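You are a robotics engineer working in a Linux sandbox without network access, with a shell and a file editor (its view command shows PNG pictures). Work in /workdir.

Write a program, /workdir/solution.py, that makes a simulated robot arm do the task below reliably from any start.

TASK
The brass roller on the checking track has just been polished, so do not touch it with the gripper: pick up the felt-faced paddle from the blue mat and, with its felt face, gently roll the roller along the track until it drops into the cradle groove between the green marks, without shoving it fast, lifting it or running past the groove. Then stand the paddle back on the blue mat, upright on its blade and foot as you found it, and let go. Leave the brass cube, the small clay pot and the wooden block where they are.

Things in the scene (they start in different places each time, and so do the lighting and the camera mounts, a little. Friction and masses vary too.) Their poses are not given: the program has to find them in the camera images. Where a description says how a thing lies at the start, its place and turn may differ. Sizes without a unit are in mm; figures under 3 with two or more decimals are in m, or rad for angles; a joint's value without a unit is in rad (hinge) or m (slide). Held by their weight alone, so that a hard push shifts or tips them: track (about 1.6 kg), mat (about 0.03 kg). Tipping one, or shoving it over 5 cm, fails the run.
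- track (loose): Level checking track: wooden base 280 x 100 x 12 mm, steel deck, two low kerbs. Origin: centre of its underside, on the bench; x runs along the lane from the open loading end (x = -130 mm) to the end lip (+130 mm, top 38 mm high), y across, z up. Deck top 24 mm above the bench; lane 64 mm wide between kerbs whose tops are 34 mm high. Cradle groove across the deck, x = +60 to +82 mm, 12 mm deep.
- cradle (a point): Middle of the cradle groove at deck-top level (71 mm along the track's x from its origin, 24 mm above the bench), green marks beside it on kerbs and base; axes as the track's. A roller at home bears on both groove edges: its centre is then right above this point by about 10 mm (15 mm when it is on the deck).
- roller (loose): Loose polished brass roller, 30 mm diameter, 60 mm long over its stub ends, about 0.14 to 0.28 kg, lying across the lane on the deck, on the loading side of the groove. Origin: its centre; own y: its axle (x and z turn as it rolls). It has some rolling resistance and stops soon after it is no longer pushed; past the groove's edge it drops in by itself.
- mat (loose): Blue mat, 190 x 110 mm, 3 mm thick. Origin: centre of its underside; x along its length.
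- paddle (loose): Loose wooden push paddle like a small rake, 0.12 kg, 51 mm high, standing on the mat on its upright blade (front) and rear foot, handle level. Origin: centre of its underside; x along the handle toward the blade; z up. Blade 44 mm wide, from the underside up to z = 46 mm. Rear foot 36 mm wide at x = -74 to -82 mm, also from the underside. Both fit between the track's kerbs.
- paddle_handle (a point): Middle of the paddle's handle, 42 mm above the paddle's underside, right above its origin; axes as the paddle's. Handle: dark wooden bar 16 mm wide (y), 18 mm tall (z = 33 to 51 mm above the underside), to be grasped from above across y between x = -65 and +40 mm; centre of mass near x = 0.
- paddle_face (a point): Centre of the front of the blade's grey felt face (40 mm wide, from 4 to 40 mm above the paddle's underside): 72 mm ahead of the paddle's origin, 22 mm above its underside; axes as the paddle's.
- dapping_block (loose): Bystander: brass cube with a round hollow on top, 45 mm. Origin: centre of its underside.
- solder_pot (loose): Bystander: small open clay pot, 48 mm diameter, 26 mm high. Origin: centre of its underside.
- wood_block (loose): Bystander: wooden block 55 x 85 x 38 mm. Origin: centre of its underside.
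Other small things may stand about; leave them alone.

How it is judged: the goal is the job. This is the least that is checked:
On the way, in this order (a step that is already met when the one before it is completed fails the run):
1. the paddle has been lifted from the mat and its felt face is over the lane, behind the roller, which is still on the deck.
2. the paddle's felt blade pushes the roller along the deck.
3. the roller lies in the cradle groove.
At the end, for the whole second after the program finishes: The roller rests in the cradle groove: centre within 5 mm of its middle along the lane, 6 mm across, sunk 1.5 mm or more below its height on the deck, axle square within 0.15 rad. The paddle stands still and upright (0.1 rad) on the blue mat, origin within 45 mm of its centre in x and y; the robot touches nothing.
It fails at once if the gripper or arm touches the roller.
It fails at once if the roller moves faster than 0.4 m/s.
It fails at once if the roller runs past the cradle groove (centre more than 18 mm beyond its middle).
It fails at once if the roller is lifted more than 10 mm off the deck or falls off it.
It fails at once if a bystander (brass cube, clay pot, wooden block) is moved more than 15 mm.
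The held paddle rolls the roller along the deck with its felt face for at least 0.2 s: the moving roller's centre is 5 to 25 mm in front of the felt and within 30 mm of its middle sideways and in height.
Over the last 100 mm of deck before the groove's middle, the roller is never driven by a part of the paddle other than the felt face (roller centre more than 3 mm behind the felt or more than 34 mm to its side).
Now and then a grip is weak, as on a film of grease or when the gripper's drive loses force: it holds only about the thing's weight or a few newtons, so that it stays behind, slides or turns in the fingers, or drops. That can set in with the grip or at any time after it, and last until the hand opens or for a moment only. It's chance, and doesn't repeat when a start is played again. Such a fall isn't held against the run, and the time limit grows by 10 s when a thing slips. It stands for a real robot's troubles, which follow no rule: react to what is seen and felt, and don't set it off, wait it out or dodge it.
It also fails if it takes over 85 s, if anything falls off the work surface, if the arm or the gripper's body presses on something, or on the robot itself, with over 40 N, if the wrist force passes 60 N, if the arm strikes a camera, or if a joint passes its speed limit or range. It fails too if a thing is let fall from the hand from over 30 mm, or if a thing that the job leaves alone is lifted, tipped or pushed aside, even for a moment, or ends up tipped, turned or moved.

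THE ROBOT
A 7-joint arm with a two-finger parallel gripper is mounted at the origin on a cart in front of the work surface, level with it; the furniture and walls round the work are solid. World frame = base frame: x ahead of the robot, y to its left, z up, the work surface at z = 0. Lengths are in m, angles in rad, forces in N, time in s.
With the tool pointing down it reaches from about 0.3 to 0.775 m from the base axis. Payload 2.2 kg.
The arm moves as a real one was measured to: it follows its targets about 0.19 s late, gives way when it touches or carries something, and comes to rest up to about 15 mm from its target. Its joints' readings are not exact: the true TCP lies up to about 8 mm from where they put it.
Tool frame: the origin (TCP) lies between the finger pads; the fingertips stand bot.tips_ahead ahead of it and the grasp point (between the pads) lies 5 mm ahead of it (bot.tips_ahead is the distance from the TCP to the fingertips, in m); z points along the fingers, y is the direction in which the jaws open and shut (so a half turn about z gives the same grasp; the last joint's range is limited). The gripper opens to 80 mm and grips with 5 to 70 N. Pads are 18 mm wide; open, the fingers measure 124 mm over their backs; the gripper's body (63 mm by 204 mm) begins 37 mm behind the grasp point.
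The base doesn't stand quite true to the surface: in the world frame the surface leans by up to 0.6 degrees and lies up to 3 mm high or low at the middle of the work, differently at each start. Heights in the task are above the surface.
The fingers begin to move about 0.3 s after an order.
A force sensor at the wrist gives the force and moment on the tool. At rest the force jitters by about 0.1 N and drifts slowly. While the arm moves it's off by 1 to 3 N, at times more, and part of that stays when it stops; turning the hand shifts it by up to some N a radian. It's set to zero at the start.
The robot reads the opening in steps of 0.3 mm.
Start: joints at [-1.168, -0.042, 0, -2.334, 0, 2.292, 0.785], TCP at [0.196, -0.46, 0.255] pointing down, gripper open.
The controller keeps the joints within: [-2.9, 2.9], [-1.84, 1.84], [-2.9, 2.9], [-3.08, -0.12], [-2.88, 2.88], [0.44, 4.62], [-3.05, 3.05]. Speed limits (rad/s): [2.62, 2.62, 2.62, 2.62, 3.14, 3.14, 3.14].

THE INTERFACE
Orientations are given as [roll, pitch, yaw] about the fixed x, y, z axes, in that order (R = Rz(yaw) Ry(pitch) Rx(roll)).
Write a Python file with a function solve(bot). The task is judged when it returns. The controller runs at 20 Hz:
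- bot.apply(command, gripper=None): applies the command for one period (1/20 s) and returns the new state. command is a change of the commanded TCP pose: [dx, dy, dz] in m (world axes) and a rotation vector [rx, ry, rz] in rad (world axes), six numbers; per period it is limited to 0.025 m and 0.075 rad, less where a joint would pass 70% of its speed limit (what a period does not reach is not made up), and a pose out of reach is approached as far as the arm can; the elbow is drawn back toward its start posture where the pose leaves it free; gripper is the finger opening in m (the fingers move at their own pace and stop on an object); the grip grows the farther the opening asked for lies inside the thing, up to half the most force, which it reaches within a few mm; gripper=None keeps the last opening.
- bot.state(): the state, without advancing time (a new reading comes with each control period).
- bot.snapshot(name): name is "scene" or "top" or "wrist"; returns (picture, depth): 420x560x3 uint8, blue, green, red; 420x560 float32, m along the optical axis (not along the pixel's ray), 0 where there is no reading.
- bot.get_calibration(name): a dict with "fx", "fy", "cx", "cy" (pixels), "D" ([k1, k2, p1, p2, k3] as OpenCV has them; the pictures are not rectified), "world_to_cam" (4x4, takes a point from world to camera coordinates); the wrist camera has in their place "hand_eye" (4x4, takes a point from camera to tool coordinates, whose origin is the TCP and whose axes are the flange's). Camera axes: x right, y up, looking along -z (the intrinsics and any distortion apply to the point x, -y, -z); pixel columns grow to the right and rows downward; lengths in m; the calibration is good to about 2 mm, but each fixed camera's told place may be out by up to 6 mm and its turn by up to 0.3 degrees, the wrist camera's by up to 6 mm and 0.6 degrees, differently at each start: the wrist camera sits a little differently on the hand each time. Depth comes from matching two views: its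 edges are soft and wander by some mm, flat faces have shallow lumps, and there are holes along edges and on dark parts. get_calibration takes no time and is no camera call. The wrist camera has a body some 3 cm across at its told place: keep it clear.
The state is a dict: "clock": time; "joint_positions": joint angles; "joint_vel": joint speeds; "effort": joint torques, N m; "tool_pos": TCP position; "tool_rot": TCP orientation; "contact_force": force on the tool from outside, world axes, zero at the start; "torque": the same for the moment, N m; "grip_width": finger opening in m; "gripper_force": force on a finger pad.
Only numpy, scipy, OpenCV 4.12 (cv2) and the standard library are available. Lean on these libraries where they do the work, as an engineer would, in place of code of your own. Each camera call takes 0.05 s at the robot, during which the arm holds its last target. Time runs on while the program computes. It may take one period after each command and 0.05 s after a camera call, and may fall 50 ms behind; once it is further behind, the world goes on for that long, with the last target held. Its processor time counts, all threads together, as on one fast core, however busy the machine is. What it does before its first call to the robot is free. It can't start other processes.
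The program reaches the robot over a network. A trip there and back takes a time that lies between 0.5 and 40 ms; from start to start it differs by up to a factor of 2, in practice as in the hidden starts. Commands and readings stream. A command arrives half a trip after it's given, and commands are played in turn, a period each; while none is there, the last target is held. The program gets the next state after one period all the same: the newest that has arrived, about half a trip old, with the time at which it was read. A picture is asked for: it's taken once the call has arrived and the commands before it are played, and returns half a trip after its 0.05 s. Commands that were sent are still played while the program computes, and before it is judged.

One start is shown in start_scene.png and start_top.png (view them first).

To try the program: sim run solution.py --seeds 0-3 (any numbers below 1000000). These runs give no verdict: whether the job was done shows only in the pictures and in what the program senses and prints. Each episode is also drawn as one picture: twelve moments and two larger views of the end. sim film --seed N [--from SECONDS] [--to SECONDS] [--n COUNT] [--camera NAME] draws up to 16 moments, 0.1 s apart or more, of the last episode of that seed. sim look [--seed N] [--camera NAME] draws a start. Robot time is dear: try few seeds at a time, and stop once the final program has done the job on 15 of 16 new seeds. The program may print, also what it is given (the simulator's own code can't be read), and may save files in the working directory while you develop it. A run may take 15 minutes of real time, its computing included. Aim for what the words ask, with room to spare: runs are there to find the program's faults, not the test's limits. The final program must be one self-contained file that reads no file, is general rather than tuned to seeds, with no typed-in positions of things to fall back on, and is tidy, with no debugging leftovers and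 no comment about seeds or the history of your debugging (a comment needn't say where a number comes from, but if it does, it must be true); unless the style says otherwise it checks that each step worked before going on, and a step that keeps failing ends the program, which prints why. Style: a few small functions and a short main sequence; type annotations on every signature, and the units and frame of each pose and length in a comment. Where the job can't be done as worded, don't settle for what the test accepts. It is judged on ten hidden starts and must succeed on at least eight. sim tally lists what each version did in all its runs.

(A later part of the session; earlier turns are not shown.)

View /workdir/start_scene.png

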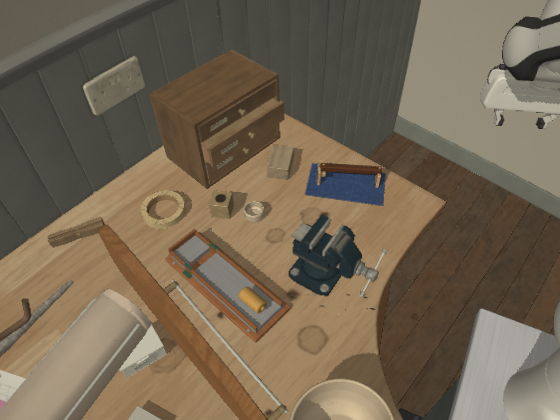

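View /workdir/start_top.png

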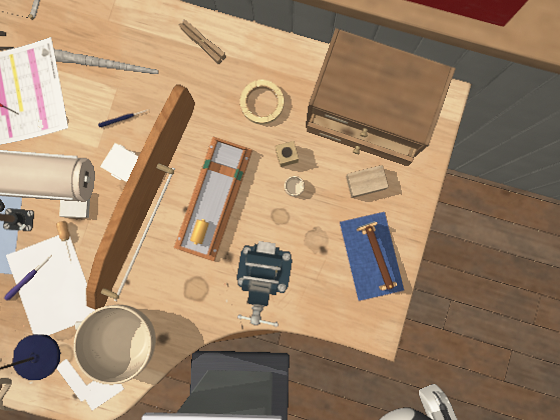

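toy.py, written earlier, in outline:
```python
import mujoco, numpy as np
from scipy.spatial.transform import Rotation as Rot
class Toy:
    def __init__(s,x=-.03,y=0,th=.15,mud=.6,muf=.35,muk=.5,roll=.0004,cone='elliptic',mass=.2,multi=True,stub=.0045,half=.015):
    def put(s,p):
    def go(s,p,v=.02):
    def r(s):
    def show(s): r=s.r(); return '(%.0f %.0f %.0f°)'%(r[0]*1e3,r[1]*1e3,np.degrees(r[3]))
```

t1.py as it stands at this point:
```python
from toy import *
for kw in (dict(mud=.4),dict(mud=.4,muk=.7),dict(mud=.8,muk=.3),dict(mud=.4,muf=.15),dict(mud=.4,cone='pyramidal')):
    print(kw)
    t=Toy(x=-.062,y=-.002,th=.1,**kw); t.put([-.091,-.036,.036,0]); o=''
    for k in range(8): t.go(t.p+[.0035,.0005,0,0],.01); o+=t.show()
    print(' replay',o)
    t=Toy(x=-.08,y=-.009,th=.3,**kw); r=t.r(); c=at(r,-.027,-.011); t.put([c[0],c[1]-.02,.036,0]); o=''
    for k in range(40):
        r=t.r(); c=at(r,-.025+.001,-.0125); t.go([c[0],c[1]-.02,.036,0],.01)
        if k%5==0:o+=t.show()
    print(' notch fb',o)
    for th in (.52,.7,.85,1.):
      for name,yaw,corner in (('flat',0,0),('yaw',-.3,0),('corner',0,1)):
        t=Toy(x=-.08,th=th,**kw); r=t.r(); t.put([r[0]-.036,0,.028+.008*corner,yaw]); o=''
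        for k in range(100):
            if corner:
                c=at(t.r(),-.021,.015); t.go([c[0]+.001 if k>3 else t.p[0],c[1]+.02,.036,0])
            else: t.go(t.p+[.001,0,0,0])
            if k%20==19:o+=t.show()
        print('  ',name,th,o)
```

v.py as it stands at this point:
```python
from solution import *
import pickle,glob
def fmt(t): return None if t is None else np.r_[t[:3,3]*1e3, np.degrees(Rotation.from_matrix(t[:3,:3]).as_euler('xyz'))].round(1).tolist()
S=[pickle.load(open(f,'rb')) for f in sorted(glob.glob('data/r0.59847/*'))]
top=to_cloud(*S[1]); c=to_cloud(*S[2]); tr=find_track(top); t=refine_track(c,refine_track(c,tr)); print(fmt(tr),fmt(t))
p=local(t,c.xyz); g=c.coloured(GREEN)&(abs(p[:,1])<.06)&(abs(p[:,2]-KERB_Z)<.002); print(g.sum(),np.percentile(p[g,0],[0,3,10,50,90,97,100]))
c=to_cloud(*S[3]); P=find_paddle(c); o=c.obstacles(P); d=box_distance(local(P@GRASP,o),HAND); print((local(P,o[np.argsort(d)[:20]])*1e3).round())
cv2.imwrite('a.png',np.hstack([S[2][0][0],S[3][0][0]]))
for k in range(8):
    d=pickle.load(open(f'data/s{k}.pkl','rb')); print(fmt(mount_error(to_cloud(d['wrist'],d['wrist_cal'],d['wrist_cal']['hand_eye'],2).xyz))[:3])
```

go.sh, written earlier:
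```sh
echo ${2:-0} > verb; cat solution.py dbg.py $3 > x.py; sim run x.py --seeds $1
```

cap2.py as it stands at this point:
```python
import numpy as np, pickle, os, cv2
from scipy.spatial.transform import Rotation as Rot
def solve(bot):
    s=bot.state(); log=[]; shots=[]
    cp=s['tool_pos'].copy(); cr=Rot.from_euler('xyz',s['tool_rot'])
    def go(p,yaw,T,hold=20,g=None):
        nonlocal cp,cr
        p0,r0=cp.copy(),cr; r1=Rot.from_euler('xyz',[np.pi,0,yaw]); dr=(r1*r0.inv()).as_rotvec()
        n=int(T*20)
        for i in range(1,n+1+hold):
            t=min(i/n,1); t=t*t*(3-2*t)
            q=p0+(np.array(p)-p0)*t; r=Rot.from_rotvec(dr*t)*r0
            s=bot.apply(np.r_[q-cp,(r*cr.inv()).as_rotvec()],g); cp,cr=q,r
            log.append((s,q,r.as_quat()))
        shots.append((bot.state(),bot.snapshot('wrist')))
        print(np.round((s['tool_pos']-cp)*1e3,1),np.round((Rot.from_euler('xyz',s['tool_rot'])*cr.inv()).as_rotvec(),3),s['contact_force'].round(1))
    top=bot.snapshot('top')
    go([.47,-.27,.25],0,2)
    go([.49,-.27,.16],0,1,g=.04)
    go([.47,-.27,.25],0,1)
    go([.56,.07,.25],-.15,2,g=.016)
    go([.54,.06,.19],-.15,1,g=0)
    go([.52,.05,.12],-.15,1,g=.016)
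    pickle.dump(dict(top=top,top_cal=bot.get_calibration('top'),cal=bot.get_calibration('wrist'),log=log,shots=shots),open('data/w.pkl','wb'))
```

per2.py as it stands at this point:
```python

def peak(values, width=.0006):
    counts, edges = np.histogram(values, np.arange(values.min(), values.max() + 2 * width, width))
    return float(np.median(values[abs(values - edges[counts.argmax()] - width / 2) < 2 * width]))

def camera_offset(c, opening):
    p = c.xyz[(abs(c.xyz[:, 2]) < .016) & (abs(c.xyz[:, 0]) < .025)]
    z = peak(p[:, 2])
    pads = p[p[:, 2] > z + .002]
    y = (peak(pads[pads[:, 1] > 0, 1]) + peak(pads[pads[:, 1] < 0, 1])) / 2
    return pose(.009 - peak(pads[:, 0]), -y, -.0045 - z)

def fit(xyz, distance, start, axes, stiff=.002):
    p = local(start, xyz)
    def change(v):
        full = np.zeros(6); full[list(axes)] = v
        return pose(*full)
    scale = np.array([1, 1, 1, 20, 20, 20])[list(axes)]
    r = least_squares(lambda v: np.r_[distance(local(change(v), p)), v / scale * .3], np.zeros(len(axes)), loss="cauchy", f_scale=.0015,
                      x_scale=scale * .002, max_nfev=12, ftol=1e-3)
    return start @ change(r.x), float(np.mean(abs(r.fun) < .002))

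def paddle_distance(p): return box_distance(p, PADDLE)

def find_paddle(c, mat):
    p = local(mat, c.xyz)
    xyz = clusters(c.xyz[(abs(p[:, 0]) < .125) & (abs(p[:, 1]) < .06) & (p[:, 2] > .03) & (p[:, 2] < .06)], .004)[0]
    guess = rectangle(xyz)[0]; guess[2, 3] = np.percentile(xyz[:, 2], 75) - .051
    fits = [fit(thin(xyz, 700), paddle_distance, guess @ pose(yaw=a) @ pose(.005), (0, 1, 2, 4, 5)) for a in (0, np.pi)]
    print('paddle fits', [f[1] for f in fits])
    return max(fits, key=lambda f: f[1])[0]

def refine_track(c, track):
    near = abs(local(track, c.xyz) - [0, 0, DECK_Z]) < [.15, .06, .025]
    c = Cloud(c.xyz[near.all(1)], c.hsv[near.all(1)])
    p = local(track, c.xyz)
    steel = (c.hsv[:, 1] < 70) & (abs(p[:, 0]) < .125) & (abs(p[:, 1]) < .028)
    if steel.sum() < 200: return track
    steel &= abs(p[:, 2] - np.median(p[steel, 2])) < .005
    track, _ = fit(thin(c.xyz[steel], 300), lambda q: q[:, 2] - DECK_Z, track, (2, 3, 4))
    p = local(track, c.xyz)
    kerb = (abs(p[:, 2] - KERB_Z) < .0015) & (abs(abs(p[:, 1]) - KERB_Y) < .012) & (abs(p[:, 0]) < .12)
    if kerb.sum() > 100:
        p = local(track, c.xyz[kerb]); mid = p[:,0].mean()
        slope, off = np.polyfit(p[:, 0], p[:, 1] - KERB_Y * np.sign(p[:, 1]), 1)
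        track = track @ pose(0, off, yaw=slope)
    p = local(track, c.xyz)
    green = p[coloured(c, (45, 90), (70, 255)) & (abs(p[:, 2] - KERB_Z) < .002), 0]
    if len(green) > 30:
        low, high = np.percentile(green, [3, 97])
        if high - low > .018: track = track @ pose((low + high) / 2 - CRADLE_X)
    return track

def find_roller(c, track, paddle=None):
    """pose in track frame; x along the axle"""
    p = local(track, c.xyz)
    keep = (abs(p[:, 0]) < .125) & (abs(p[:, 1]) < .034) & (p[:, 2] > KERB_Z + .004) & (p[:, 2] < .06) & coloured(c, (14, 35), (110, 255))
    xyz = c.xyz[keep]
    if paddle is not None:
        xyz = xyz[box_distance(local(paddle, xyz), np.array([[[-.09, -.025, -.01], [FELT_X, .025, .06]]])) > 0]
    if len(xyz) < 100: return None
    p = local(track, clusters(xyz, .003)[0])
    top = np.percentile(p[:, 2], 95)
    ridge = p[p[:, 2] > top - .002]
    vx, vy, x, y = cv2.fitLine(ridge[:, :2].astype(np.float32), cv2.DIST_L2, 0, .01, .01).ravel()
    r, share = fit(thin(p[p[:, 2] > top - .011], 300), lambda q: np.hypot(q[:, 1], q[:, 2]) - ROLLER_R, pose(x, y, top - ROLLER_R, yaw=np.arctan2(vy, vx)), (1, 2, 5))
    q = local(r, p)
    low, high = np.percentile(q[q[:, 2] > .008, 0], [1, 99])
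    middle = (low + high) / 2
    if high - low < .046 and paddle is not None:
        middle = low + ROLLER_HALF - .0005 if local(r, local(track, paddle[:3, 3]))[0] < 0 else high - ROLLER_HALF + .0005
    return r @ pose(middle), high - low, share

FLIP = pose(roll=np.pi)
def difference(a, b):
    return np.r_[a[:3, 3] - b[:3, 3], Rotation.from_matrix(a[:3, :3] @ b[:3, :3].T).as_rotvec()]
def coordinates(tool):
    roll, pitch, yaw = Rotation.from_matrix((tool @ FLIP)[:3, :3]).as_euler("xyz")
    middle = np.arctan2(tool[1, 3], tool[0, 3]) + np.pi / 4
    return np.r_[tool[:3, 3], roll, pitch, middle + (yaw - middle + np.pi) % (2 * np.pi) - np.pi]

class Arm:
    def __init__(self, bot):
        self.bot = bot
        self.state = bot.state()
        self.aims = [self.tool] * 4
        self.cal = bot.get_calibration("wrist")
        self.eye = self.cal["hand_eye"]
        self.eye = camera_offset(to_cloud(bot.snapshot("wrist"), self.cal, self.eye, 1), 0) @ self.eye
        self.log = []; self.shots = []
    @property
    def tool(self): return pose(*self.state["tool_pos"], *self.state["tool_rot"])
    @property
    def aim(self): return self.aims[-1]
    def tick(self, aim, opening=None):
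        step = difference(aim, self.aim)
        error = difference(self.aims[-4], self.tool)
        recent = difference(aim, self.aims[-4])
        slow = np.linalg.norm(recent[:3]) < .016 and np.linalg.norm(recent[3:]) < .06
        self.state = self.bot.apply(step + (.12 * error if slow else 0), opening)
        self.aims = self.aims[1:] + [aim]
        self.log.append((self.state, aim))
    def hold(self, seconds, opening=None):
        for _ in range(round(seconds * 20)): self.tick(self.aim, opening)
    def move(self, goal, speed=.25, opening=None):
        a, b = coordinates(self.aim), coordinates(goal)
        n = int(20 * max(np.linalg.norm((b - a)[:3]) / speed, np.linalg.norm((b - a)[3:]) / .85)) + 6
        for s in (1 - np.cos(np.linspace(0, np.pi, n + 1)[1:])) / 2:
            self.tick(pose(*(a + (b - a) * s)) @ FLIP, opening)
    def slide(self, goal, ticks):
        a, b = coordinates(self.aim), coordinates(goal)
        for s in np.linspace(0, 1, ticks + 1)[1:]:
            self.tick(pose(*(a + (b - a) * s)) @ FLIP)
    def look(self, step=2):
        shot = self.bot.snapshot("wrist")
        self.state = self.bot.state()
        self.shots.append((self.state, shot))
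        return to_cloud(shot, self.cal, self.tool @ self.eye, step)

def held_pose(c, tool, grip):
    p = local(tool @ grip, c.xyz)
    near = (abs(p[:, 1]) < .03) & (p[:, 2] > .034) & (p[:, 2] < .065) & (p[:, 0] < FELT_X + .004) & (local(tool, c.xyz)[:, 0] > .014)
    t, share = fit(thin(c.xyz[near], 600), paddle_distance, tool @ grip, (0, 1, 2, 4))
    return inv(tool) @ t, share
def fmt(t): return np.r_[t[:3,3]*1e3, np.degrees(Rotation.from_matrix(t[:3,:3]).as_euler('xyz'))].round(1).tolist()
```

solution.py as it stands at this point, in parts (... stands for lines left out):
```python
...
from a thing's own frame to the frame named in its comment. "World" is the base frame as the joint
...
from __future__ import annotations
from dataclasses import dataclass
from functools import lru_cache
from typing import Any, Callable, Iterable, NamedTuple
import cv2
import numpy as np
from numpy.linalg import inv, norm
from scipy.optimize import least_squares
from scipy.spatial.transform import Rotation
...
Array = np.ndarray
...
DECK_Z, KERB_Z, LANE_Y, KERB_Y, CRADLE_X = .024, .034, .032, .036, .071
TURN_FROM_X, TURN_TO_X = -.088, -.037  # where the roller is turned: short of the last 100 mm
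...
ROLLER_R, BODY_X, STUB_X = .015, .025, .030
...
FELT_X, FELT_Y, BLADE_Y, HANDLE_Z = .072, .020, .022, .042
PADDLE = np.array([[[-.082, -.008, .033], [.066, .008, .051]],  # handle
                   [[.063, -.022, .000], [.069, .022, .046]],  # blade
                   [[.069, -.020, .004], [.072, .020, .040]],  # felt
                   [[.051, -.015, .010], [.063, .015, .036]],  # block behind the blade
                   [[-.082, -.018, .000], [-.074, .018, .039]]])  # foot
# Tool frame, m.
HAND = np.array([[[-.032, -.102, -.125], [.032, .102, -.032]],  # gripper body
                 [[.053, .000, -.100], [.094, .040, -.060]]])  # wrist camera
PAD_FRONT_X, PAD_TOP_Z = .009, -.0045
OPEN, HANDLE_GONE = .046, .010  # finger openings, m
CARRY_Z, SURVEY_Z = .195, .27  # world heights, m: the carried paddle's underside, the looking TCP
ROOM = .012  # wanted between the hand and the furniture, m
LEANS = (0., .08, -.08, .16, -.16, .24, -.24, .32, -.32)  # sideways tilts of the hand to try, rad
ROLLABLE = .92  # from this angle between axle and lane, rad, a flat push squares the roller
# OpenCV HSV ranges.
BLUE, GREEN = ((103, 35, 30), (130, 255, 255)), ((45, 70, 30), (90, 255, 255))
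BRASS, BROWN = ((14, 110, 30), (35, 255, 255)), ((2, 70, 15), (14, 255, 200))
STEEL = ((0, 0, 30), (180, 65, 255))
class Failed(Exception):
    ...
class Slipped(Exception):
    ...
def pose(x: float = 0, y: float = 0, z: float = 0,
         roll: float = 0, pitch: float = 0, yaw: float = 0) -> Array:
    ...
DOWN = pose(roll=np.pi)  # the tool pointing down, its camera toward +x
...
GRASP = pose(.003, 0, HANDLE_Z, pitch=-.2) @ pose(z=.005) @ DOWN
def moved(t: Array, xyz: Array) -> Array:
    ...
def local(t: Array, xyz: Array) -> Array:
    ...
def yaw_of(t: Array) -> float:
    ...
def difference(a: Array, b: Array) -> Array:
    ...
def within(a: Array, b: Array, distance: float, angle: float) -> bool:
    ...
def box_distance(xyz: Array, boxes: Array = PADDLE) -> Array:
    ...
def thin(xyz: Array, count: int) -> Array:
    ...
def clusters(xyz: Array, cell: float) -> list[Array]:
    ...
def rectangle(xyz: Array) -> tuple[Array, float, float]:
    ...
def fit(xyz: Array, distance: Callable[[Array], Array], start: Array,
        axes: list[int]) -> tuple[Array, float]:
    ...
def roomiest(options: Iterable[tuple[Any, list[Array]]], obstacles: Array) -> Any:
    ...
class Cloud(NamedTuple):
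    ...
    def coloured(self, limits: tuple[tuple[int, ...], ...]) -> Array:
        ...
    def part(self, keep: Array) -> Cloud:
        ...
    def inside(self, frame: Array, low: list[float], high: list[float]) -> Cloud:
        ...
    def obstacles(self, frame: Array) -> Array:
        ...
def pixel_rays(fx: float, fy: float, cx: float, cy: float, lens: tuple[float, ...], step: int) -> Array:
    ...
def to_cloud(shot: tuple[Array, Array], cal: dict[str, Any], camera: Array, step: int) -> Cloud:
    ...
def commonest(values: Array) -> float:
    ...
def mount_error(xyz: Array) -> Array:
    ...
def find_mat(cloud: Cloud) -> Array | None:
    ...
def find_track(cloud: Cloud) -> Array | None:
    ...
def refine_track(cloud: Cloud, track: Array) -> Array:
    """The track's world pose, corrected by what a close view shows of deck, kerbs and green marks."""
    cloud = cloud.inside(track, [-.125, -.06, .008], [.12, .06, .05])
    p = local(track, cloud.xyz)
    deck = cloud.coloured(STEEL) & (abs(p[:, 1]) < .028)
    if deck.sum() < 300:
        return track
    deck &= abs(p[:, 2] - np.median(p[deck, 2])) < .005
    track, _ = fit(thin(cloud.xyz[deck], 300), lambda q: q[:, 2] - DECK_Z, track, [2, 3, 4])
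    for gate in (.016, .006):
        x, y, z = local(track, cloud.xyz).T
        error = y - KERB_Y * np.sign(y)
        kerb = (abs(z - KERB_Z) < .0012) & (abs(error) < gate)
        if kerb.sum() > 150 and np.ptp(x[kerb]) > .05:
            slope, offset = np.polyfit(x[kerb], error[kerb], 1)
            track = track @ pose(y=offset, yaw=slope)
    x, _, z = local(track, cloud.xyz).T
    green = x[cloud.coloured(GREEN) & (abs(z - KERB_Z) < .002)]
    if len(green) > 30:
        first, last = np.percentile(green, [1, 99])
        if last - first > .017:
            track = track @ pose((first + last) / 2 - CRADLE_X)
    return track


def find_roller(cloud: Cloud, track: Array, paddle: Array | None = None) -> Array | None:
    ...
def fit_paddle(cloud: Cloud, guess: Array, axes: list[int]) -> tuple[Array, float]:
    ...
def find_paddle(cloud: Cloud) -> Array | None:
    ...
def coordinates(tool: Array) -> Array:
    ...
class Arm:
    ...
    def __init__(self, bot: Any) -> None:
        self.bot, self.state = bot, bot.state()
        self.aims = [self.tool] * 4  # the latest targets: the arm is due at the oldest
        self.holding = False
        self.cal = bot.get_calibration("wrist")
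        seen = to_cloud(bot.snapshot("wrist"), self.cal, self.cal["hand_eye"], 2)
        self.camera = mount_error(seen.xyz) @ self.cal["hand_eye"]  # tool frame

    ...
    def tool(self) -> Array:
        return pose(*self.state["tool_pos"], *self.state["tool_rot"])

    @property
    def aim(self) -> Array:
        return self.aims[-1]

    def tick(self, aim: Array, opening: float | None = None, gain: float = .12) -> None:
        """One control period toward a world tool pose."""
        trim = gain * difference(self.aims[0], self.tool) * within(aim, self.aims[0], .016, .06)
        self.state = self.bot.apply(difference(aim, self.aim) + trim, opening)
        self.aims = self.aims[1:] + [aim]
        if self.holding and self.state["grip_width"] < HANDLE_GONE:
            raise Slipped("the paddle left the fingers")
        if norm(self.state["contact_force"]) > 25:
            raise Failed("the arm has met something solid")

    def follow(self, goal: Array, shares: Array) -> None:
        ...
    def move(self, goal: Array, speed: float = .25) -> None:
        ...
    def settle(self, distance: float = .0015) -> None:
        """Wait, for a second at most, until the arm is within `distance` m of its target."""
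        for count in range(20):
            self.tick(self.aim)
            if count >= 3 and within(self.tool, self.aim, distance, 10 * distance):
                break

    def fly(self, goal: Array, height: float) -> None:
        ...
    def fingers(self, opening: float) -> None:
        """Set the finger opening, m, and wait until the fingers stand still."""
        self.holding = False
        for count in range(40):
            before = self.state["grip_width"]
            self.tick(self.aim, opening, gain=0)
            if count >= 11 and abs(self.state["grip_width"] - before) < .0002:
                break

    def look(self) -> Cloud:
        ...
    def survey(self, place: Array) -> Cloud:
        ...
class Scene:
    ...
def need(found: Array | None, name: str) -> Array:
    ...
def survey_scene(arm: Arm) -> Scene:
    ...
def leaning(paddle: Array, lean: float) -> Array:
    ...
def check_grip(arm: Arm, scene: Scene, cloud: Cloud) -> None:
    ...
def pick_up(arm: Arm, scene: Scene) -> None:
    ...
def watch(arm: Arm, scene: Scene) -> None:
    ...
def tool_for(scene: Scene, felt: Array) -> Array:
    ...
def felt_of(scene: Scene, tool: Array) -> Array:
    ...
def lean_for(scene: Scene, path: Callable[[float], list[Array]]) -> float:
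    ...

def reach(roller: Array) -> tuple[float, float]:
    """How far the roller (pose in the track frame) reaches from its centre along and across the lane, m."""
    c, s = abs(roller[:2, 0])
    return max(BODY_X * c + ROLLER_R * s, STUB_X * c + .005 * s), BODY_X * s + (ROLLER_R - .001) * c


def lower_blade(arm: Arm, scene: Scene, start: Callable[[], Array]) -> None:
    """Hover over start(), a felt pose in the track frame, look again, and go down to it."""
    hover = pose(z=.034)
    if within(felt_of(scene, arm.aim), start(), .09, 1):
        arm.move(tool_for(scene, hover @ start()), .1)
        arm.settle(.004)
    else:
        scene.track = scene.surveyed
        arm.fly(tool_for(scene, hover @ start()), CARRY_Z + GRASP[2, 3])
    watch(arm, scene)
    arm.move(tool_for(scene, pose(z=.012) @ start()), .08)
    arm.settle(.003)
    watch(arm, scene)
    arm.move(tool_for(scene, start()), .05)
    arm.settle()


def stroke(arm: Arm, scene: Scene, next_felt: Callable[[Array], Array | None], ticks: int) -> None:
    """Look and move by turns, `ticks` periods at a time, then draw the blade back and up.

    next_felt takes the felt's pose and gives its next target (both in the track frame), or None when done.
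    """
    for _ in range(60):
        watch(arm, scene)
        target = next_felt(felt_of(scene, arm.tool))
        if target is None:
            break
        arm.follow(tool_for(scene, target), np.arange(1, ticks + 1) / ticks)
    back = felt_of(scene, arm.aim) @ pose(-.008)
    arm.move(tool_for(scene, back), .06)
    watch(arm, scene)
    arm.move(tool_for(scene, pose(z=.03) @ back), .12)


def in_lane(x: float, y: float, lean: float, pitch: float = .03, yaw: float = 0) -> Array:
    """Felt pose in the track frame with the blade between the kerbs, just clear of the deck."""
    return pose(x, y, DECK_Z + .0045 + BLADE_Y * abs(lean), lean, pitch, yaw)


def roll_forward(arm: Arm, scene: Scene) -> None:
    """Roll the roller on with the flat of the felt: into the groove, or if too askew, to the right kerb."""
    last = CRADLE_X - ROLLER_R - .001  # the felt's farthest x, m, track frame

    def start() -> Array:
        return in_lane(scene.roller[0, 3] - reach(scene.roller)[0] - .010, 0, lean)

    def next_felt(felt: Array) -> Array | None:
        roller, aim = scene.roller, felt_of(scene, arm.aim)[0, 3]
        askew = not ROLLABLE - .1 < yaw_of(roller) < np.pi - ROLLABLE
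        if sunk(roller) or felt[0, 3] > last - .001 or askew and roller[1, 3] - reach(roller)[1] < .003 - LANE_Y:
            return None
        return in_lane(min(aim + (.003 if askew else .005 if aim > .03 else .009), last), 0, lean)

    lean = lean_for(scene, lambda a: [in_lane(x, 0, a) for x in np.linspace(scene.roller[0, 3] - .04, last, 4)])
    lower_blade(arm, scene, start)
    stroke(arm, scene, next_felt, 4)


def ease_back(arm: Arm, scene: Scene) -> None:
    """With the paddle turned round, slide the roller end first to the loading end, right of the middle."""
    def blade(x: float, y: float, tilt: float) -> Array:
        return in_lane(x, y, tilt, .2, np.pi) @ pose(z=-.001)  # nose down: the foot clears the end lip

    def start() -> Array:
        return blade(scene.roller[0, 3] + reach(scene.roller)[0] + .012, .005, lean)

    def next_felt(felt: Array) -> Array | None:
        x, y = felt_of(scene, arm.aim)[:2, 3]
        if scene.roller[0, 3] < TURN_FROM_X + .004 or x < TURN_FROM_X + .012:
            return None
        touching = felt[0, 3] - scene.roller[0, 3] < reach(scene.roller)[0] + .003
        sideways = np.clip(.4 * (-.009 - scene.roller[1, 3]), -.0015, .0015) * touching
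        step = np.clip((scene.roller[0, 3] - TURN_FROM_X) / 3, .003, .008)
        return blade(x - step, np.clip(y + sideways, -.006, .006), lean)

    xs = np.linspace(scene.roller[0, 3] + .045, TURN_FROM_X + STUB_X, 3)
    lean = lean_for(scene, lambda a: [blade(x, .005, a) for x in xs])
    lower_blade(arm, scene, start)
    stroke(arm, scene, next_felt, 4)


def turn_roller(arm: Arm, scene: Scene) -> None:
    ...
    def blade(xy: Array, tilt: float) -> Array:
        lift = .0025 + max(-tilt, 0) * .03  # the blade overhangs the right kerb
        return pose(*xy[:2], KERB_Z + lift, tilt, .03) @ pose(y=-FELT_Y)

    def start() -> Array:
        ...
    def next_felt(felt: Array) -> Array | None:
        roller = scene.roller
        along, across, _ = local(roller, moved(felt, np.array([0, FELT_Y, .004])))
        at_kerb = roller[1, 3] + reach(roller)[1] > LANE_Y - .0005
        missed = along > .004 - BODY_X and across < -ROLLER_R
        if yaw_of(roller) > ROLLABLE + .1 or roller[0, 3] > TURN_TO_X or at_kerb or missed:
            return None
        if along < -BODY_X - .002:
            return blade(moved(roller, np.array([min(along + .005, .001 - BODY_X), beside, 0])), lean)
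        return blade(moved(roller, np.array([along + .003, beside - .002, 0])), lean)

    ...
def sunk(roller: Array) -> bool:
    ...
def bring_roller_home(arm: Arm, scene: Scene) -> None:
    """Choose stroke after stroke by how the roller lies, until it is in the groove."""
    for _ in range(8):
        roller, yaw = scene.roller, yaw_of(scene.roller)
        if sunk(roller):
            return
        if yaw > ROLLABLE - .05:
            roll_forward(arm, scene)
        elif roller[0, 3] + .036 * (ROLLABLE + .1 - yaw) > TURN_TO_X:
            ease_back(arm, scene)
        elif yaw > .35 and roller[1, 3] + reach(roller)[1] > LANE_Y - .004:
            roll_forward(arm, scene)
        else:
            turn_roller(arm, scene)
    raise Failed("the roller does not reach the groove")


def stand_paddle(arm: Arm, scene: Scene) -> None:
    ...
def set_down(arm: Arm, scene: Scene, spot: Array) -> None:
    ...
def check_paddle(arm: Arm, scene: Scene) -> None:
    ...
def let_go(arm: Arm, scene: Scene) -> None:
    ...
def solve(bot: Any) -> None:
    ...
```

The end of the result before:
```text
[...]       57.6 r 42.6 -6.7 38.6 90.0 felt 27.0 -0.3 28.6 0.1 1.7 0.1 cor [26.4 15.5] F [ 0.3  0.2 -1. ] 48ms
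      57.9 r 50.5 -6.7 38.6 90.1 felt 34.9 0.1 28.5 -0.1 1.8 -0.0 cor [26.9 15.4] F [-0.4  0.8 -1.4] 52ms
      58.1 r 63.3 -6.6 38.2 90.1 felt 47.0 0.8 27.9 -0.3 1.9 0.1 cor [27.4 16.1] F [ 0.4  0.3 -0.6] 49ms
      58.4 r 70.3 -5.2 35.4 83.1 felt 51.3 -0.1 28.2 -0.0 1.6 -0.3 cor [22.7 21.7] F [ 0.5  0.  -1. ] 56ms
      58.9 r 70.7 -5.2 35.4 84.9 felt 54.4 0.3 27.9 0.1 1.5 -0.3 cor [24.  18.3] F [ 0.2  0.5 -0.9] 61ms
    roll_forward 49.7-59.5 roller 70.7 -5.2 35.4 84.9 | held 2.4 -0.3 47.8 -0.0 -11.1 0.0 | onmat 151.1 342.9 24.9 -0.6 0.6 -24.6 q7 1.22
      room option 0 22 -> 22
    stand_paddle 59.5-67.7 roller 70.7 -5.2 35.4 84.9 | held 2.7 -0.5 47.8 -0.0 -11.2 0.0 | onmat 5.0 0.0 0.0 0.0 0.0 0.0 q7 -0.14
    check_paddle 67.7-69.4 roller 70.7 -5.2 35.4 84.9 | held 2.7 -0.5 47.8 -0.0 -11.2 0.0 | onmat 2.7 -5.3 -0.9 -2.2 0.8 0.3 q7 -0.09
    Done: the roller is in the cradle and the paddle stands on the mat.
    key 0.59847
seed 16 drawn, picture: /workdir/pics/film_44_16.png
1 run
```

```bash
cd /workdir; cat > t1.py <<'E'
from toy import *
for kw in (dict(mud=.4),dict(mud=.4,roll=.001),dict(mud=.4,muf=.7),dict(mud=.4,cone='pyramidal'),dict(mud=.4,multi=False,half=.0249)):
    print(kw)
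    for yaw,y in ((.15,0),(.15,-.008),(.3,-.006)):
        t=Toy(x=-.08,y=-.006,th=1.55,**kw); t.put([-.105,y,.028,yaw]); o=''
        for k in range(6): t.go(t.p+[.02,0,0,0],.03); o+=t.show()
        print('  ',yaw,y,o)
E
python3 t1.py; cat > v.py <<'E'
import pickle,numpy as np
from scipy.optimize import least_squares
d=pickle.load(open('data/w.pkl','rb')); L=d['log']
t=np.array([s['clock'] for s,_,_ in L]); P=np.array([s['tool_pos'] for s,_,_ in L]); Q=np.array([q for _,q,_ in L])
for ax in range(3):
    V=np.diff(P[:,ax],prepend=P[0,ax]); U=np.diff(Q[:,ax],prepend=Q[0,ax])
    n=len(V); A=np.array([[V[i-1],V[i-2],U[i],U[i-1],U[i-2],U[i-3]] for i in range(4,n)]); c=np.linalg.lstsq(A,V[4:],rcond=1e-4)[0]
    v=[0,0];u=[0,0,0,0,1]+[0]*14;o=[]
    for i in range(4,18): v.append(c@[v[-1],v[-2],u[i],u[i-1],u[i-2],u[i-3]])
    print(c.round(2),np.cumsum(v[2:]).round(2))
E
python3 v.py
```

View /workdir/pics/film_44_16.png

```text
{'mud': 0.4}
   0.15 0 (-68 -6 90°)(-49 -6 92°)(-29 -5 93°)(-10 -3 95°)(10 -1 96°)(29 1 97°)
   0.15 -0.008 (-69 -6 91°)(-49 -5 93°)(-30 -4 95°)(-11 -2 97°)(8 0 98°)(27 3 99°)
   0.3 -0.006 (-66 -6 91°)(-46 -5 92°)(-27 -4 94°)(-8 -3 96°)(11 -0 98°)(30 2 100°)
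{'mud': 0.4, 'roll': 0.001}
   0.15 0 (-69 -6 92°)(-50 -5 96°)(-31 -2 99°)(-11 1 99°)(8 4 99°)(28 5 99°)
   0.15 -0.008 (-70 -6 93°)(-52 -4 99°)(-32 -1 99°)(-12 2 99°)(7 5 99°)(27 5 99°)
   0.3 -0.006 (-67 -6 94°)(-49 -3 100°)(-32 1 107°)(-14 4 107°)(6 4 107°)(26 4 107°)
{'mud': 0.4, 'muf': 0.7}
   0.15 0 (-69 -6 92°)(-50 -4 96°)(-31 -2 99°)(-11 1 99°)(8 4 99°)(28 5 99°)
   0.15 -0.008 (-69 -6 93°)(-51 -4 98°)(-32 -1 99°)(-12 2 99°)(7 5 99°)(27 5 99°)
   0.3 -0.006 (-66 -5 93°)(-48 -4 97°)(-30 -1 101°)(-13 3 107°)(6 4 107°)(26 4 107°)
{'mud': 0.4, 'cone': 'pyramidal'}
   0.15 0 (-68 -6 91°)(-49 -5 92°)(-29 -4 94°)(-10 -2 95°)(9 1 97°)(29 3 98°)
   0.15 -0.008 (-69 -6 91°)(-50 -5 93°)(-31 -4 96°)(-12 -1 98°)(7 2 99°)(27 5 99°)
   0.3 -0.006 (-66 -6 92°)(-47 -5 93°)(-27 -3 95°)(-9 -1 97°)(10 3 99°)(27 4 107°)
{'mud': 0.4, 'multi': False, 'half': 0.0249}
   0.15 0 (-67 -7 90°)(-48 -7 90°)(-28 -7 90°)(-8 -7 91°)(12 -7 91°)(32 -6 91°)
   0.15 -0.008 (-68 -6 90°)(-48 -6 91°)(-28 -6 91°)(-9 -6 92°)(11 -6 92°)(31 -5 93°)
   0.3 -0.006 (-65 -7 90°)(-45 -7 91°)(-25 -7 91°)(-5 -6 91°)(14 -6 92°)(34 -5 92°)
[ 1.62 -0.7   0.1  -0.19  0.23 -0.06] [0.1  0.07 0.18 0.33 0.48 0.64 0.77 0.88 0.96 1.02 1.06 1.07 1.07 1.06]
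[ 1.49 -0.63  0.06 -0.12  0.17  0.04] [0.06 0.02 0.09 0.27 0.47 0.68 0.85 0.98 1.07 1.12 1.14 1.13 1.12 1.09]
[ 1.49 -0.63 -0.03  0.05 -0.02  0.13] [-0.03 -0.02 -0.01  0.14  0.35  0.57  0.76  0.91  1.02  1.08  1.1   1.09
  1.07  1.04]
```

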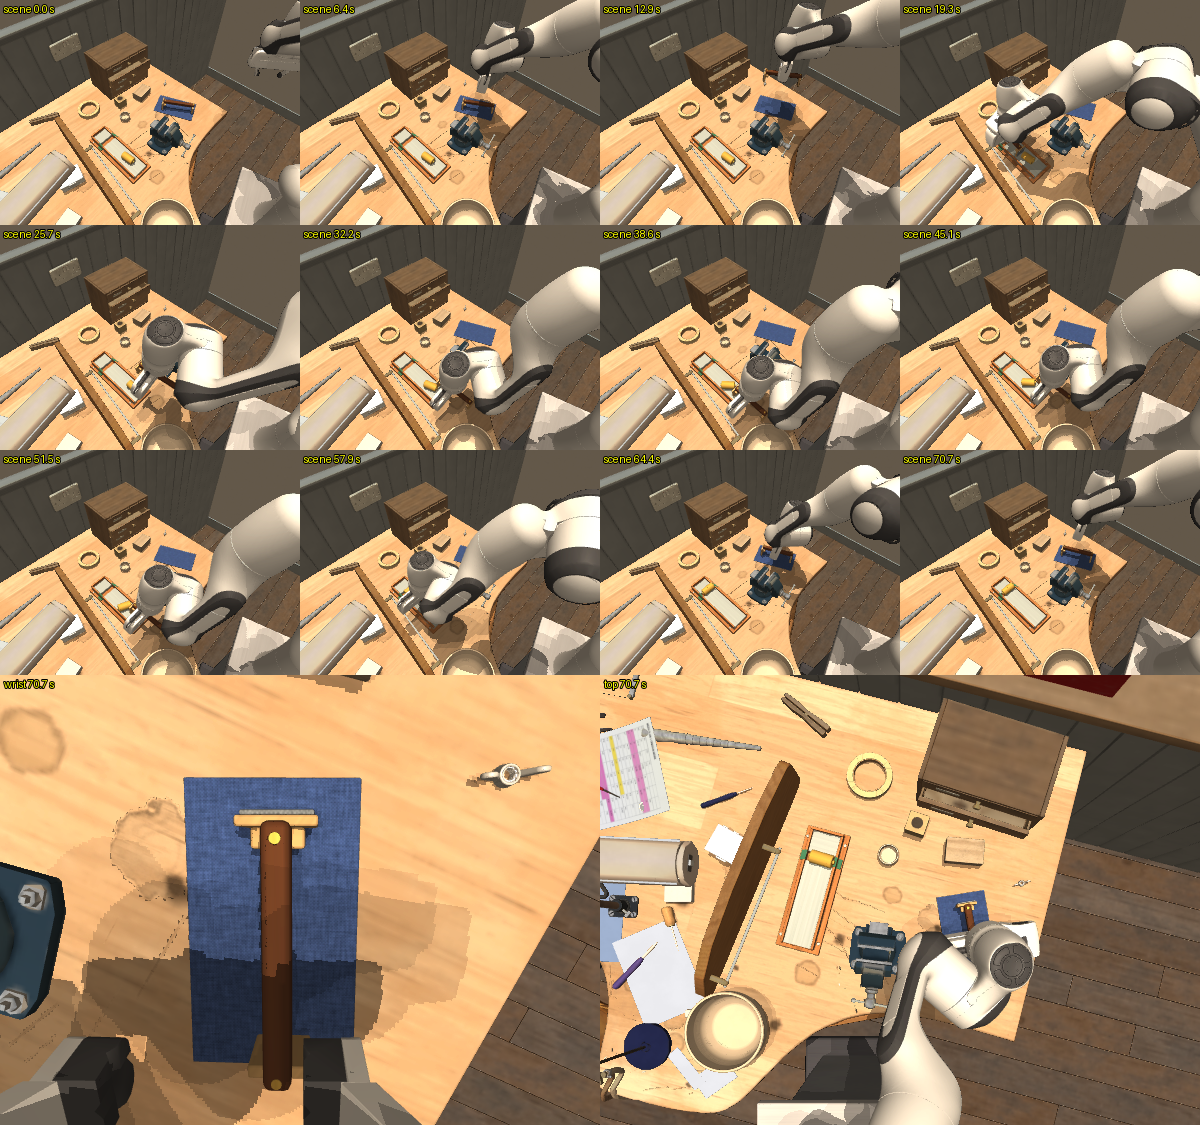

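```bash
cd /workdir; cat > ed.py <<'E'
import re
s=open('solution.py').read()
def rep(a,b):
    global s
    assert s.count(a)==1,(s.count(a),a); s=s.replace(a,b)
def fn(name,new):
    global s
    m=re.search(r'^def %s\(.*?(?=\n\n\n|\Z)'%name,s,re.S|re.M); assert m,name
    s=s[:m.start()]+new.strip('\n')+s[m.end():]
def save(): open('solution.py','w').write(s.rstrip('\n')+'\n')
E
python3 - <<'E'
import ed; from ed import *
rep('''        self.aims = [self.tool] * 4  # the latest targets: the arm is due at the oldest
''','''        self.aims = [(-np.inf, self.tool)]  # time and target, from the one the arm is due at onward
        self.error = np.zeros(6)  # m and rad, world axes
''')
rep("return self.aims[-1]","return self.aims[-1][1]")
rep('''opening: float | None = None, gain: float = .12) -> None:
        """One control period toward a world tool pose."""
        trim = gain * difference(self.aims[0], self.tool) * within(aim, self.aims[0], .016, .06)
        self.state = self.bot.apply(difference(aim, self.aim) + trim, opening)
        self.aims = self.aims[1:] + [aim]
''','''opening: float | None = None, correct: bool = True) -> None:
        """One control period toward a world tool pose, with PI correction while the motion is slow."""
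        now = self.state["clock"]
        while len(self.aims) > 1 and self.aims[1][0] < now - LAG:
            self.aims.pop(0)
        due = self.aims[0][1]
        error = difference(due, self.tool) * (correct and within(aim, due, .018, .07))
        self.state = self.bot.apply(difference(aim, self.aim) + .2 * error + .35 * (error - self.error), opening)
        self.aims.append((now, aim))
        self.error = error
''')
rep("opening, gain=0)","opening, correct=False)")
rep("ROOM = .012","LAG = .18  # how late the arm follows, s\nROOM = .012")
rep("for count in range(20):","for count in range(16):")
rep("if deck.sum() < 300:","if deck.sum() < 120:")
rep('''        if kerb.sum() > 150 and np.ptp(x[kerb]) > .05:
            slope, offset = np.polyfit(x[kerb], error[kerb], 1)
''','''        if kerb.sum() > 100:
            long = np.std(x[kerb]) > .04  # a short piece of kerb gives no direction
            slope, offset = np.polyfit(x[kerb], error[kerb], 1) if long else (0, error[kerb].mean())
''')
fn('lower_blade','''
def lower_blade(arm: Arm, scene: Scene, start: Callable[[], Array]) -> None:
    """Hover over start(), a felt pose in the track frame, look again, and go down to it."""
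    if not within(felt_of(scene, arm.aim), start(), .09, 1):
        scene.track = scene.surveyed
        arm.fly(tool_for(scene, pose(z=.036) @ start()), CARRY_Z + GRASP[2, 3])
        watch(arm, scene)
    arm.move(tool_for(scene, pose(z=max(KERB_Z + .008 - start()[2, 3], .004)) @ start()), .08)
    arm.settle(.003)
    watch(arm, scene)
    arm.move(tool_for(scene, start()), .05)
    arm.settle(.002)
''')
rep('''    back = felt_of(scene, arm.aim) @ pose(-.008)
    arm.move(tool_for(scene, back), .06)
    watch(arm, scene)
    arm.move(tool_for(scene, pose(z=.03) @ back), .12)
''','''    back = felt_of(scene, arm.aim)
    back[0, 3] = scene.roller[0, 3] - np.sign(back[0, 0]) * (reach(scene.roller)[0] + .009)
    back[2, 3] = max(back[2, 3] + .003, KERB_Z + .008)
    arm.move(tool_for(scene, back), .06)
    arm.settle(.004)
    watch(arm, scene)
''')
rep("pitch: float = .03, yaw: float = 0","yaw: float = 0, pitch: float = .07")
rep('just clear of the deck."""','its foot above them."""')
rep("DECK_Z + .0045 +","DECK_Z + .0055 +")
rep("in_lane(x, y, tilt, .2, np.pi) @ pose(z=-.001)","in_lane(x, y, tilt, np.pi, .2) @ pose(z=-.002)")
fn('roll_forward','''
def roll_forward(arm: Arm, scene: Scene) -> None:
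    """Roll the roller on with the flat of the felt: into the groove, or if too askew, to the right kerb.

    The roller follows the felt's angle, which steers it to the lane's middle so its stubs clear the kerbs.
    """
    last = CRADLE_X - ROLLER_R - .002  # the felt's farthest x, m, track frame
    right, left = -.08, .16  # the felt's steering range, rad

    def start() -> Array:
        return in_lane(scene.roller[0, 3] - reach(scene.roller)[0] - .011, 0, lean)

    def next_felt(felt: Array) -> Array | None:
        (x, y), yaw, aim = scene.roller[:2, 3], yaw_of(scene.roller), felt_of(scene, arm.aim)
        askew = yaw < ROLLABLE - .1
        if sunk(scene.roller) or felt[0, 3] > last - .001 or askew and y - reach(scene.roller)[1] < .003 - LANE_Y:
            return None
        course = np.clip(-y / .04, -.1, .1) * np.clip((.062 - x) / .025, 0, 1)
        steer = np.clip(2 * course - (yaw - np.pi / 2), right, left) * (yaw > 1.3 and x < .052)
        steer = yaw_of(aim) + np.clip(steer - yaw_of(aim), -.05, .05)
        near = x - felt[0, 3] > reach(scene.roller)[0] + .002 or askew or aim[0, 3] > .028
        return in_lane(min(aim[0, 3] + (.004 if near else .008), last), 0, lean, steer)

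    xs = np.linspace(scene.roller[0, 3] - .04, last, 4)
    lean = lean_for(scene, lambda a: [in_lane(x, 0, a, yaw) for x in xs for yaw in (right, left)])
    lower_blade(arm, scene, start)
    stroke(arm, scene, next_felt, 4)
''')
rep("np.clip(.4 * (-.009 - scene.roller[1, 3]), -.0015, .0015)","np.clip(.5 * (-.010 - scene.roller[1, 3]), -.003, .003)")
rep("TURN_FROM_X) / 3, .003, .008)","TURN_FROM_X) / 5, .003, .008)")
rep("np.clip(y + sideways, -.006, .006)","np.clip(y + sideways, -.007, .007)")
rep("max(-tilt, 0) * .03","max(tilt, 0) * .03")
rep('''        roller = scene.roller
        along, across, _ = local(roller, moved(felt, np.array([0, FELT_Y, .004])))
        at_kerb''','''        along, across, _ = local(scene.roller, moved(felt, np.array([0, FELT_Y, .004])))
        gap = -BODY_X - along
        touching = gap < .001 or gap < .006 and yaw_of(scene.roller) > first_yaw + .04
        roller = scene.roller @ pose(-gap * touching)  # the blade hides the last few mm of the roller
        at_kerb''')
rep("missed = along > .004 - BODY_X and across < -ROLLER_R","missed = gap < -.004 and across < -ROLLER_R")
rep('''        if along < -BODY_X - .002:
            return blade(moved(roller, np.array([min(along + .005, .001 - BODY_X), beside, 0])), lean)
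        return blade(moved(roller, np.array([along + .003, beside - .002, 0])), lean)
''','''        if touching:  # the rear end swings to the right as the roller turns
            return blade(moved(roller, np.array([.003 - BODY_X, beside - .002, 0])), lean)
        return blade(moved(roller, np.array([along + .004, beside, 0])), lean)
''')
rep('''    lower_blade(arm, scene, start)
    stroke(arm, scene, next_felt, 3)''','''    lower_blade(arm, scene, start)
    first_yaw = yaw_of(scene.roller)
    stroke(arm, scene, next_felt, 3)''')
save()
E
bash go.sh 9 1
```

```text
seed 9: ran (71.72 s, 0.25 s of it while the program computed)
  peaks (forces smoothed over 0.04 s; joint_speed as a share of its limit): {'wrist_N': 3.32, 'joint_speed': 0.6}
  printed:
    survey_scene 0.0-3.9 
      room option 0 21 -> 21
    pick_up 3.9-11.8 roller 9.0 -4.7 38.5 7.8 | held 3.3 -0.8 46.4 -0.0 -11.5 -0.0 | onmat -14.4 22.9 18.4 0.1 -0.3 5.6 q7 0.39
      room option 6 -7 -> 9
      18.4 r 5.0 -4.5 38.6 7.8 felt 54.5 5.8 75.4 -14.0 13.2 180.0 cor [ 47.9 -16.7] F [-1.1 -1.5 -0.4] 30ms
      20.0 r 10.9 -2.8 38.5 3.2 felt 59.4 5.6 42.4 -13.8 12.0 180.0 cor [ 47.9 -14.6] F [-1.1 -0.5 -1.4] 29ms
      21.3 r 11.2 -4.8 38.7 8.9 felt 52.6 4.8 32.4 -13.6 11.5 180.0 cor [ 39.4 -17. ] F [-0.9 -0.9 -1.5] 37ms
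      21.6 r 11.6 -4.2 38.6 6.3 felt 55.5 4.9 32.3 -13.7 11.8 179.9 cor [ 42.6 -16.1] F [-1.  -0.2 -1.5] 42ms
      21.9 r 9.6 -4.5 38.7 7.5 felt 50.0 6.6 29.7 -13.9 11.4 -180.0 cor [ 39.  -14.5] F [-0.2 -0.4 -0.4] 40ms
      22.2 r 6.5 -4.6 38.7 8.5 felt 37.1 6.0 28.9 -13.8 8.9 -179.4 cor [ 29.2 -14.3] F [-0.5 -0.8 -0.7] 42ms
      22.5 r -2.7 -2.4 38.6 7.2 felt 28.3 5.5 33.8 -13.7 9.7 -179.7 cor [ 29.5 -16.3] F [ 0.  -0.6 -0.6] 41ms
      22.8 r -14.4 -2.9 38.6 4.4 felt 17.5 3.3 32.8 -13.4 11.9 -180.0 cor [ 30.9 -16.6] F [-0.4 -0.7 -0.7] 37ms
      23.0 r -26.0 -5.2 38.7 -1.6 felt 5.8 -2.8 32.6 -13.4 11.9 -180.0 cor [ 32.4 -17. ] F [-0.5 -0.5 -1.3] 38ms
      23.3 r -30.6 -7.6 38.6 -1.4 felt 1.3 -5.6 33.0 -13.6 11.8 180.0 cor [ 32.5 -17.6] F [-0.2 -0.6 -1. ] 39ms
      23.6 r -36.5 -7.4 38.6 0.1 felt -5.0 -4.5 32.8 -14.1 11.3 180.0 cor [ 31.7 -17.6] F [-0.5  0.1 -0.5] 35ms
      23.9 r -45.5 -7.9 38.6 -1.8 felt -13.6 -6.2 32.8 -13.8 11.3 180.0 cor [ 32.6 -17.7] F [ 0.1 -0.7 -1.4] 27ms
      24.2 r -52.9 -8.4 38.6 -2.0 felt -21.3 -7.1 32.9 -13.7 11.5 -180.0 cor [ 32.4 -17.9] F [-1.  -0.5 -1.2] 37ms
      24.4 r -61.0 -8.2 38.6 -1.9 felt -29.3 -6.8 32.9 -13.9 11.3 -179.9 cor [ 32.5 -17.9] F [ 0.1 -0.2 -1.4] 37ms
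      24.7 r -67.3 -8.1 38.6 -2.9 felt -35.4 -6.9 32.9 -13.7 11.5 180.0 cor [ 32.9 -17.6] F [-0.4  0.1 -1.5] 41ms
      25.0 r -71.4 -7.9 38.5 -2.9 felt -39.7 -6.7 33.0 -13.8 11.6 179.9 cor [ 32.8 -17.6] F [-0.6 -0.3 -1.3] 42ms
      25.3 r -73.7 -7.9 38.6 -3.0 felt -41.9 -6.7 33.1 -13.6 11.3 -180.0 cor [ 32.9 -17.5] F [-0.5 -0.5 -1.2] 38ms
      25.6 r -75.1 -7.7 38.7 -2.6 felt -43.7 -6.5 33.1 -13.5 11.2 -179.9 cor [ 32.4 -17.7] F [-0.6 -0.4 -1.3] 39ms
      25.9 r -77.7 -7.8 38.7 -1.6 felt -46.0 -6.2 32.9 -13.7 11.6 180.0 cor [ 32.4 -18. ] F [-0.7 -0.4 -1.5] 52ms
      26.1 r -81.0 -8.1 38.6 -1.7 felt -49.0 -6.6 32.7 -14.0 11.7 179.9 cor [ 32.7 -17.9] F [ 0.  -0.6 -1.6] 31ms
      26.4 r -83.4 -8.0 38.7 -2.7 felt -51.6 -7.1 32.8 -13.8 11.5 -180.0 cor [ 32.9 -17.9] F [-0.3 -0.5 -1.5] 30ms
      26.7 r -85.6 -8.2 38.7 -2.7 felt -53.8 -7.0 32.9 -13.7 11.4 -179.9 cor [ 32.8 -17.7] F [-0.4 -0.7 -1.5] 46ms
      27.5 r -88.5 -8.3 38.6 -1.2 felt -48.1 -6.5 42.9 -13.8 12.7 179.9 cor [ 40.9 -17.7] F [-0.9 -0.6 -0.7] 27ms
    ease_back 11.8-27.5 roller -88.5 -8.3 38.6 -1.2 | held 3.7 -0.7 46.8 -0.0 -8.7 -0.0 | onmat -42.7 351.2 51.9 -12.6 12.7 -164.7 q7 -2.57
      room option 4 1 -> 16
      33.9 r -91.1 -7.3 38.6 -1.7 felt -119.0 -40.2 70.5 -8.4 1.1 0.4 cor [-27.6 -13.4] F [0.4 0.1 0.1] 29ms
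      35.4 r -96.8 -8.0 38.7 -2.0 felt -125.8 -37.2 43.8 -9.7 1.5 0.0 cor [-28.7  -9.8] F [-0.1  0.3 -1.3] 44ms
      36.6 r -95.2 -9.3 38.6 -4.5 felt -134.8 -38.6 40.4 -9.0 1.3 0.1 cor [-38.8 -12. ] F [-0.5 -0.1 -1.9] 36ms
      36.9 r -96.2 -8.8 38.6 -3.1 felt -132.7 -37.9 41.9 -8.9 1.3 0.1 cor [-35.9 -10.7] F [-0.2  0.1 -1.1] 36ms
      37.1 r -95.3 -7.8 38.6 -2.3 felt -129.6 -35.8 41.4 -8.8 1.1 0.2 cor [-34.   -9.1] F [-0.7  0.7 -1.1] 36ms
      37.3 r -95.3 -7.5 38.6 -2.6 felt -126.2 -34.6 40.1 -8.7 1.3 -0.2 cor [-30.5  -8.1] F [-0.1  0.2 -1.1] 28ms
      37.6 r -95.0 -7.8 38.6 -2.1 felt -123.4 -34.9 39.0 -8.5 1.4 -0.4 cor [-28.   -7.8] F [-0.4  0.2 -1.7] 25ms
      37.8 r -93.9 -8.3 38.7 -1.2 felt -120.0 -38.0 39.3 -8.9 1.7 -0.2 cor [-25.8  -9.9] F [-0.5  0.6 -1.4] 27ms
      38.0 r -91.4 -8.6 38.7 2.9 felt -117.7 -39.6 39.6 -9.2 1.9 -0.1 cor [-26.7  -9.3] F [-0.7  0.3 -1.3] 27ms
      38.3 r -89.3 -8.6 38.7 6.3 felt -115.4 -41.5 39.8 -9.3 1.9 -0.0 cor [-27.3  -9.6] F [-0.9  0.6 -1. ] 26ms
      38.5 r -89.0 -9.6 38.7 9.6 felt -113.1 -45.0 39.5 -9.3 1.7 -0.1 cor [-26.2 -10.7] F [-0.9  0.5 -1.1] 24ms
      38.7 r -87.7 -9.7 38.6 13.7 felt -110.5 -47.1 39.5 -9.3 1.9 -0.1 cor [-26.1 -11.1] F [-0.7  0.2 -1.5] 29ms
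      39.0 r -86.0 -9.2 38.7 17.4 felt -108.0 -48.1 39.7 -9.4 1.9 -0.0 cor [-26.6 -11.1] F [-0.8  0.1 -0.9] 40ms
      39.2 r -84.7 -8.8 38.6 21.0 felt -105.7 -49.4 39.9 -9.4 1.8 -0.1 cor [-26.8 -11.3] F [-0.5  0.6 -1.4] 28ms
      39.4 r -83.2 -8.1 38.7 24.9 felt -103.2 -50.3 40.0 -9.5 1.7 -0.1 cor [-27.2 -11.4] F [-0.7  0.4 -1.5] 39ms
      39.7 r -81.2 -7.2 38.6 28.2 felt -100.6 -50.8 39.7 -9.3 1.9 -0.0 cor [-28.1 -11.4] F [-0.6 -0.  -1. ] 28ms
      39.9 r -80.1 -6.4 38.6 31.4 felt -98.3 -51.3 39.5 -9.2 2.1 -0.1 cor [-28.3 -11.4] F [-0.9  0.5 -1.3] 31ms
      40.1 r -79.3 -5.7 38.7 34.8 felt -95.8 -51.6 39.6 -9.3 1.7 -0.0 cor [-28.  -11.6] F [-0.6  0.2 -0.9] 28ms
      40.4 r -80.4 -6.1 38.7 38.5 felt -93.1 -51.6 39.8 -9.4 1.6 -0.0 cor [-25.6 -11.7] F [-1.   0.  -1.3] 38ms
      40.6 r -79.4 -4.7 38.7 42.9 felt -90.3 -50.7 40.1 -9.4 1.6 -0.0 cor [-25.4 -11.3] F [-0.5 -0.1 -1.6] 26ms
      40.8 r -78.5 -3.7 38.7 45.9 felt -87.7 -49.8 40.0 -9.2 1.8 -0.0 cor [-24.9 -11.3] F [-0.6 -0.  -1.2] 45ms
      41.0 r -77.2 -2.6 38.7 49.1 felt -84.9 -49.1 39.6 -8.9 1.7 0.0 cor [-24.8 -11.3] F [-0.8 -0.3 -1.2] 25ms
      41.3 r -75.5 -0.9 38.7 51.7 felt -82.2 -48.0 39.6 -9.1 1.8 0.0 cor [-25.1 -11.3] F [-0.9 -0.3 -1. ] 29ms
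      41.5 r -74.1 1.4 38.8 54.5 felt -79.5 -46.2 39.8 -9.0 1.5 0.0 cor [-25.3 -11.4] F [-0.5  0.2 -1.2] 26ms
      41.8 r -73.9 1.4 38.7 56.1 felt -76.8 -45.3 39.7 -8.9 1.5 -0.1 cor [-23.4 -12.3] F [-1.2 -1.  -1.3] 29ms
      42.0 r -71.3 3.1 38.7 59.0 felt -74.1 -45.0 39.6 -8.8 1.4 -0.2 cor [-25.1 -11.9] F [-1.1 -1.9 -1. ] 28ms
    turn_roller 27.5-43.7 roller -71.3 3.1 38.7 59.0 | held 4.2 -0.6 47.4 -0.0 -4.6 -0.0 | onmat -224.4 271.1 38.4 -9.7 -3.4 15.6 q7 1.60
    Taking a new grip: the paddle moved in the fingers.
    let_go 43.7-44.5 roller -71.3 3.1 38.7 59.0 | held 4.2 -0.6 47.4 -0.0 -4.6 -0.0 | onmat -224.4 271.1 38.4 -9.7 -3.4 15.6 q7 1.60
      room option 1 5 -> 11
    pick_up 44.5-52.3 roller -71.3 3.1 38.7 59.0 | held 3.7 -0.2 36.9 -0.0 -13.9 0.0 | onmat -224.8 278.9 40.4 4.5 -11.7 11.7 q7 0.97
    Taking a new grip: the paddle moved in the fingers.
    let_go 52.3-53.2 roller -71.3 3.1 38.7 59.0 | held 3.7 -0.2 36.9 -0.0 -13.9 0.0 | onmat -224.8 278.9 40.4 4.5 -11.7 11.7 q7 0.97
      room option 1 9 -> 14
    pick_up 53.2-61.0 roller -71.3 3.1 38.7 59.0 | held -0.9 -1.6 54.8 -0.0 -13.6 0.0 | onmat -214.3 281.8 23.8 4.7 -12.1 10.8 q7 1.08
    Taking a new grip: the paddle moved in the fingers.
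    let_go 61.0-61.9 roller -71.3 3.1 38.7 59.0 | held -0.9 -1.6 54.8 -0.0 -13.6 0.0 | onmat -214.3 281.8 23.8 4.7 -12.1 10.8 q7 1.08
      room option 1 9 -> 13
    pick_up 61.9-69.5 roller -71.3 3.1 38.7 59.0 | held 1.9 -0.8 54.7 -0.0 -14.2 0.0 | onmat -215.2 279.5 23.7 4.1 -11.3 11.9 q7 1.14
    Taking a new grip: the paddle moved in the fingers.
    let_go 69.5-70.4 roller -71.3 3.1 38.7 59.0 | held 1.9 -0.8 54.7 -0.0 -14.2 0.0 | onmat -215.2 279.5 23.7 4.1 -11.3 11.9 q7 1.14
    Stopped: the paddle keeps slipping.
    key 0.60988
seed 9 drawn, picture: /workdir/pics/film_45_9.png
1 run
```

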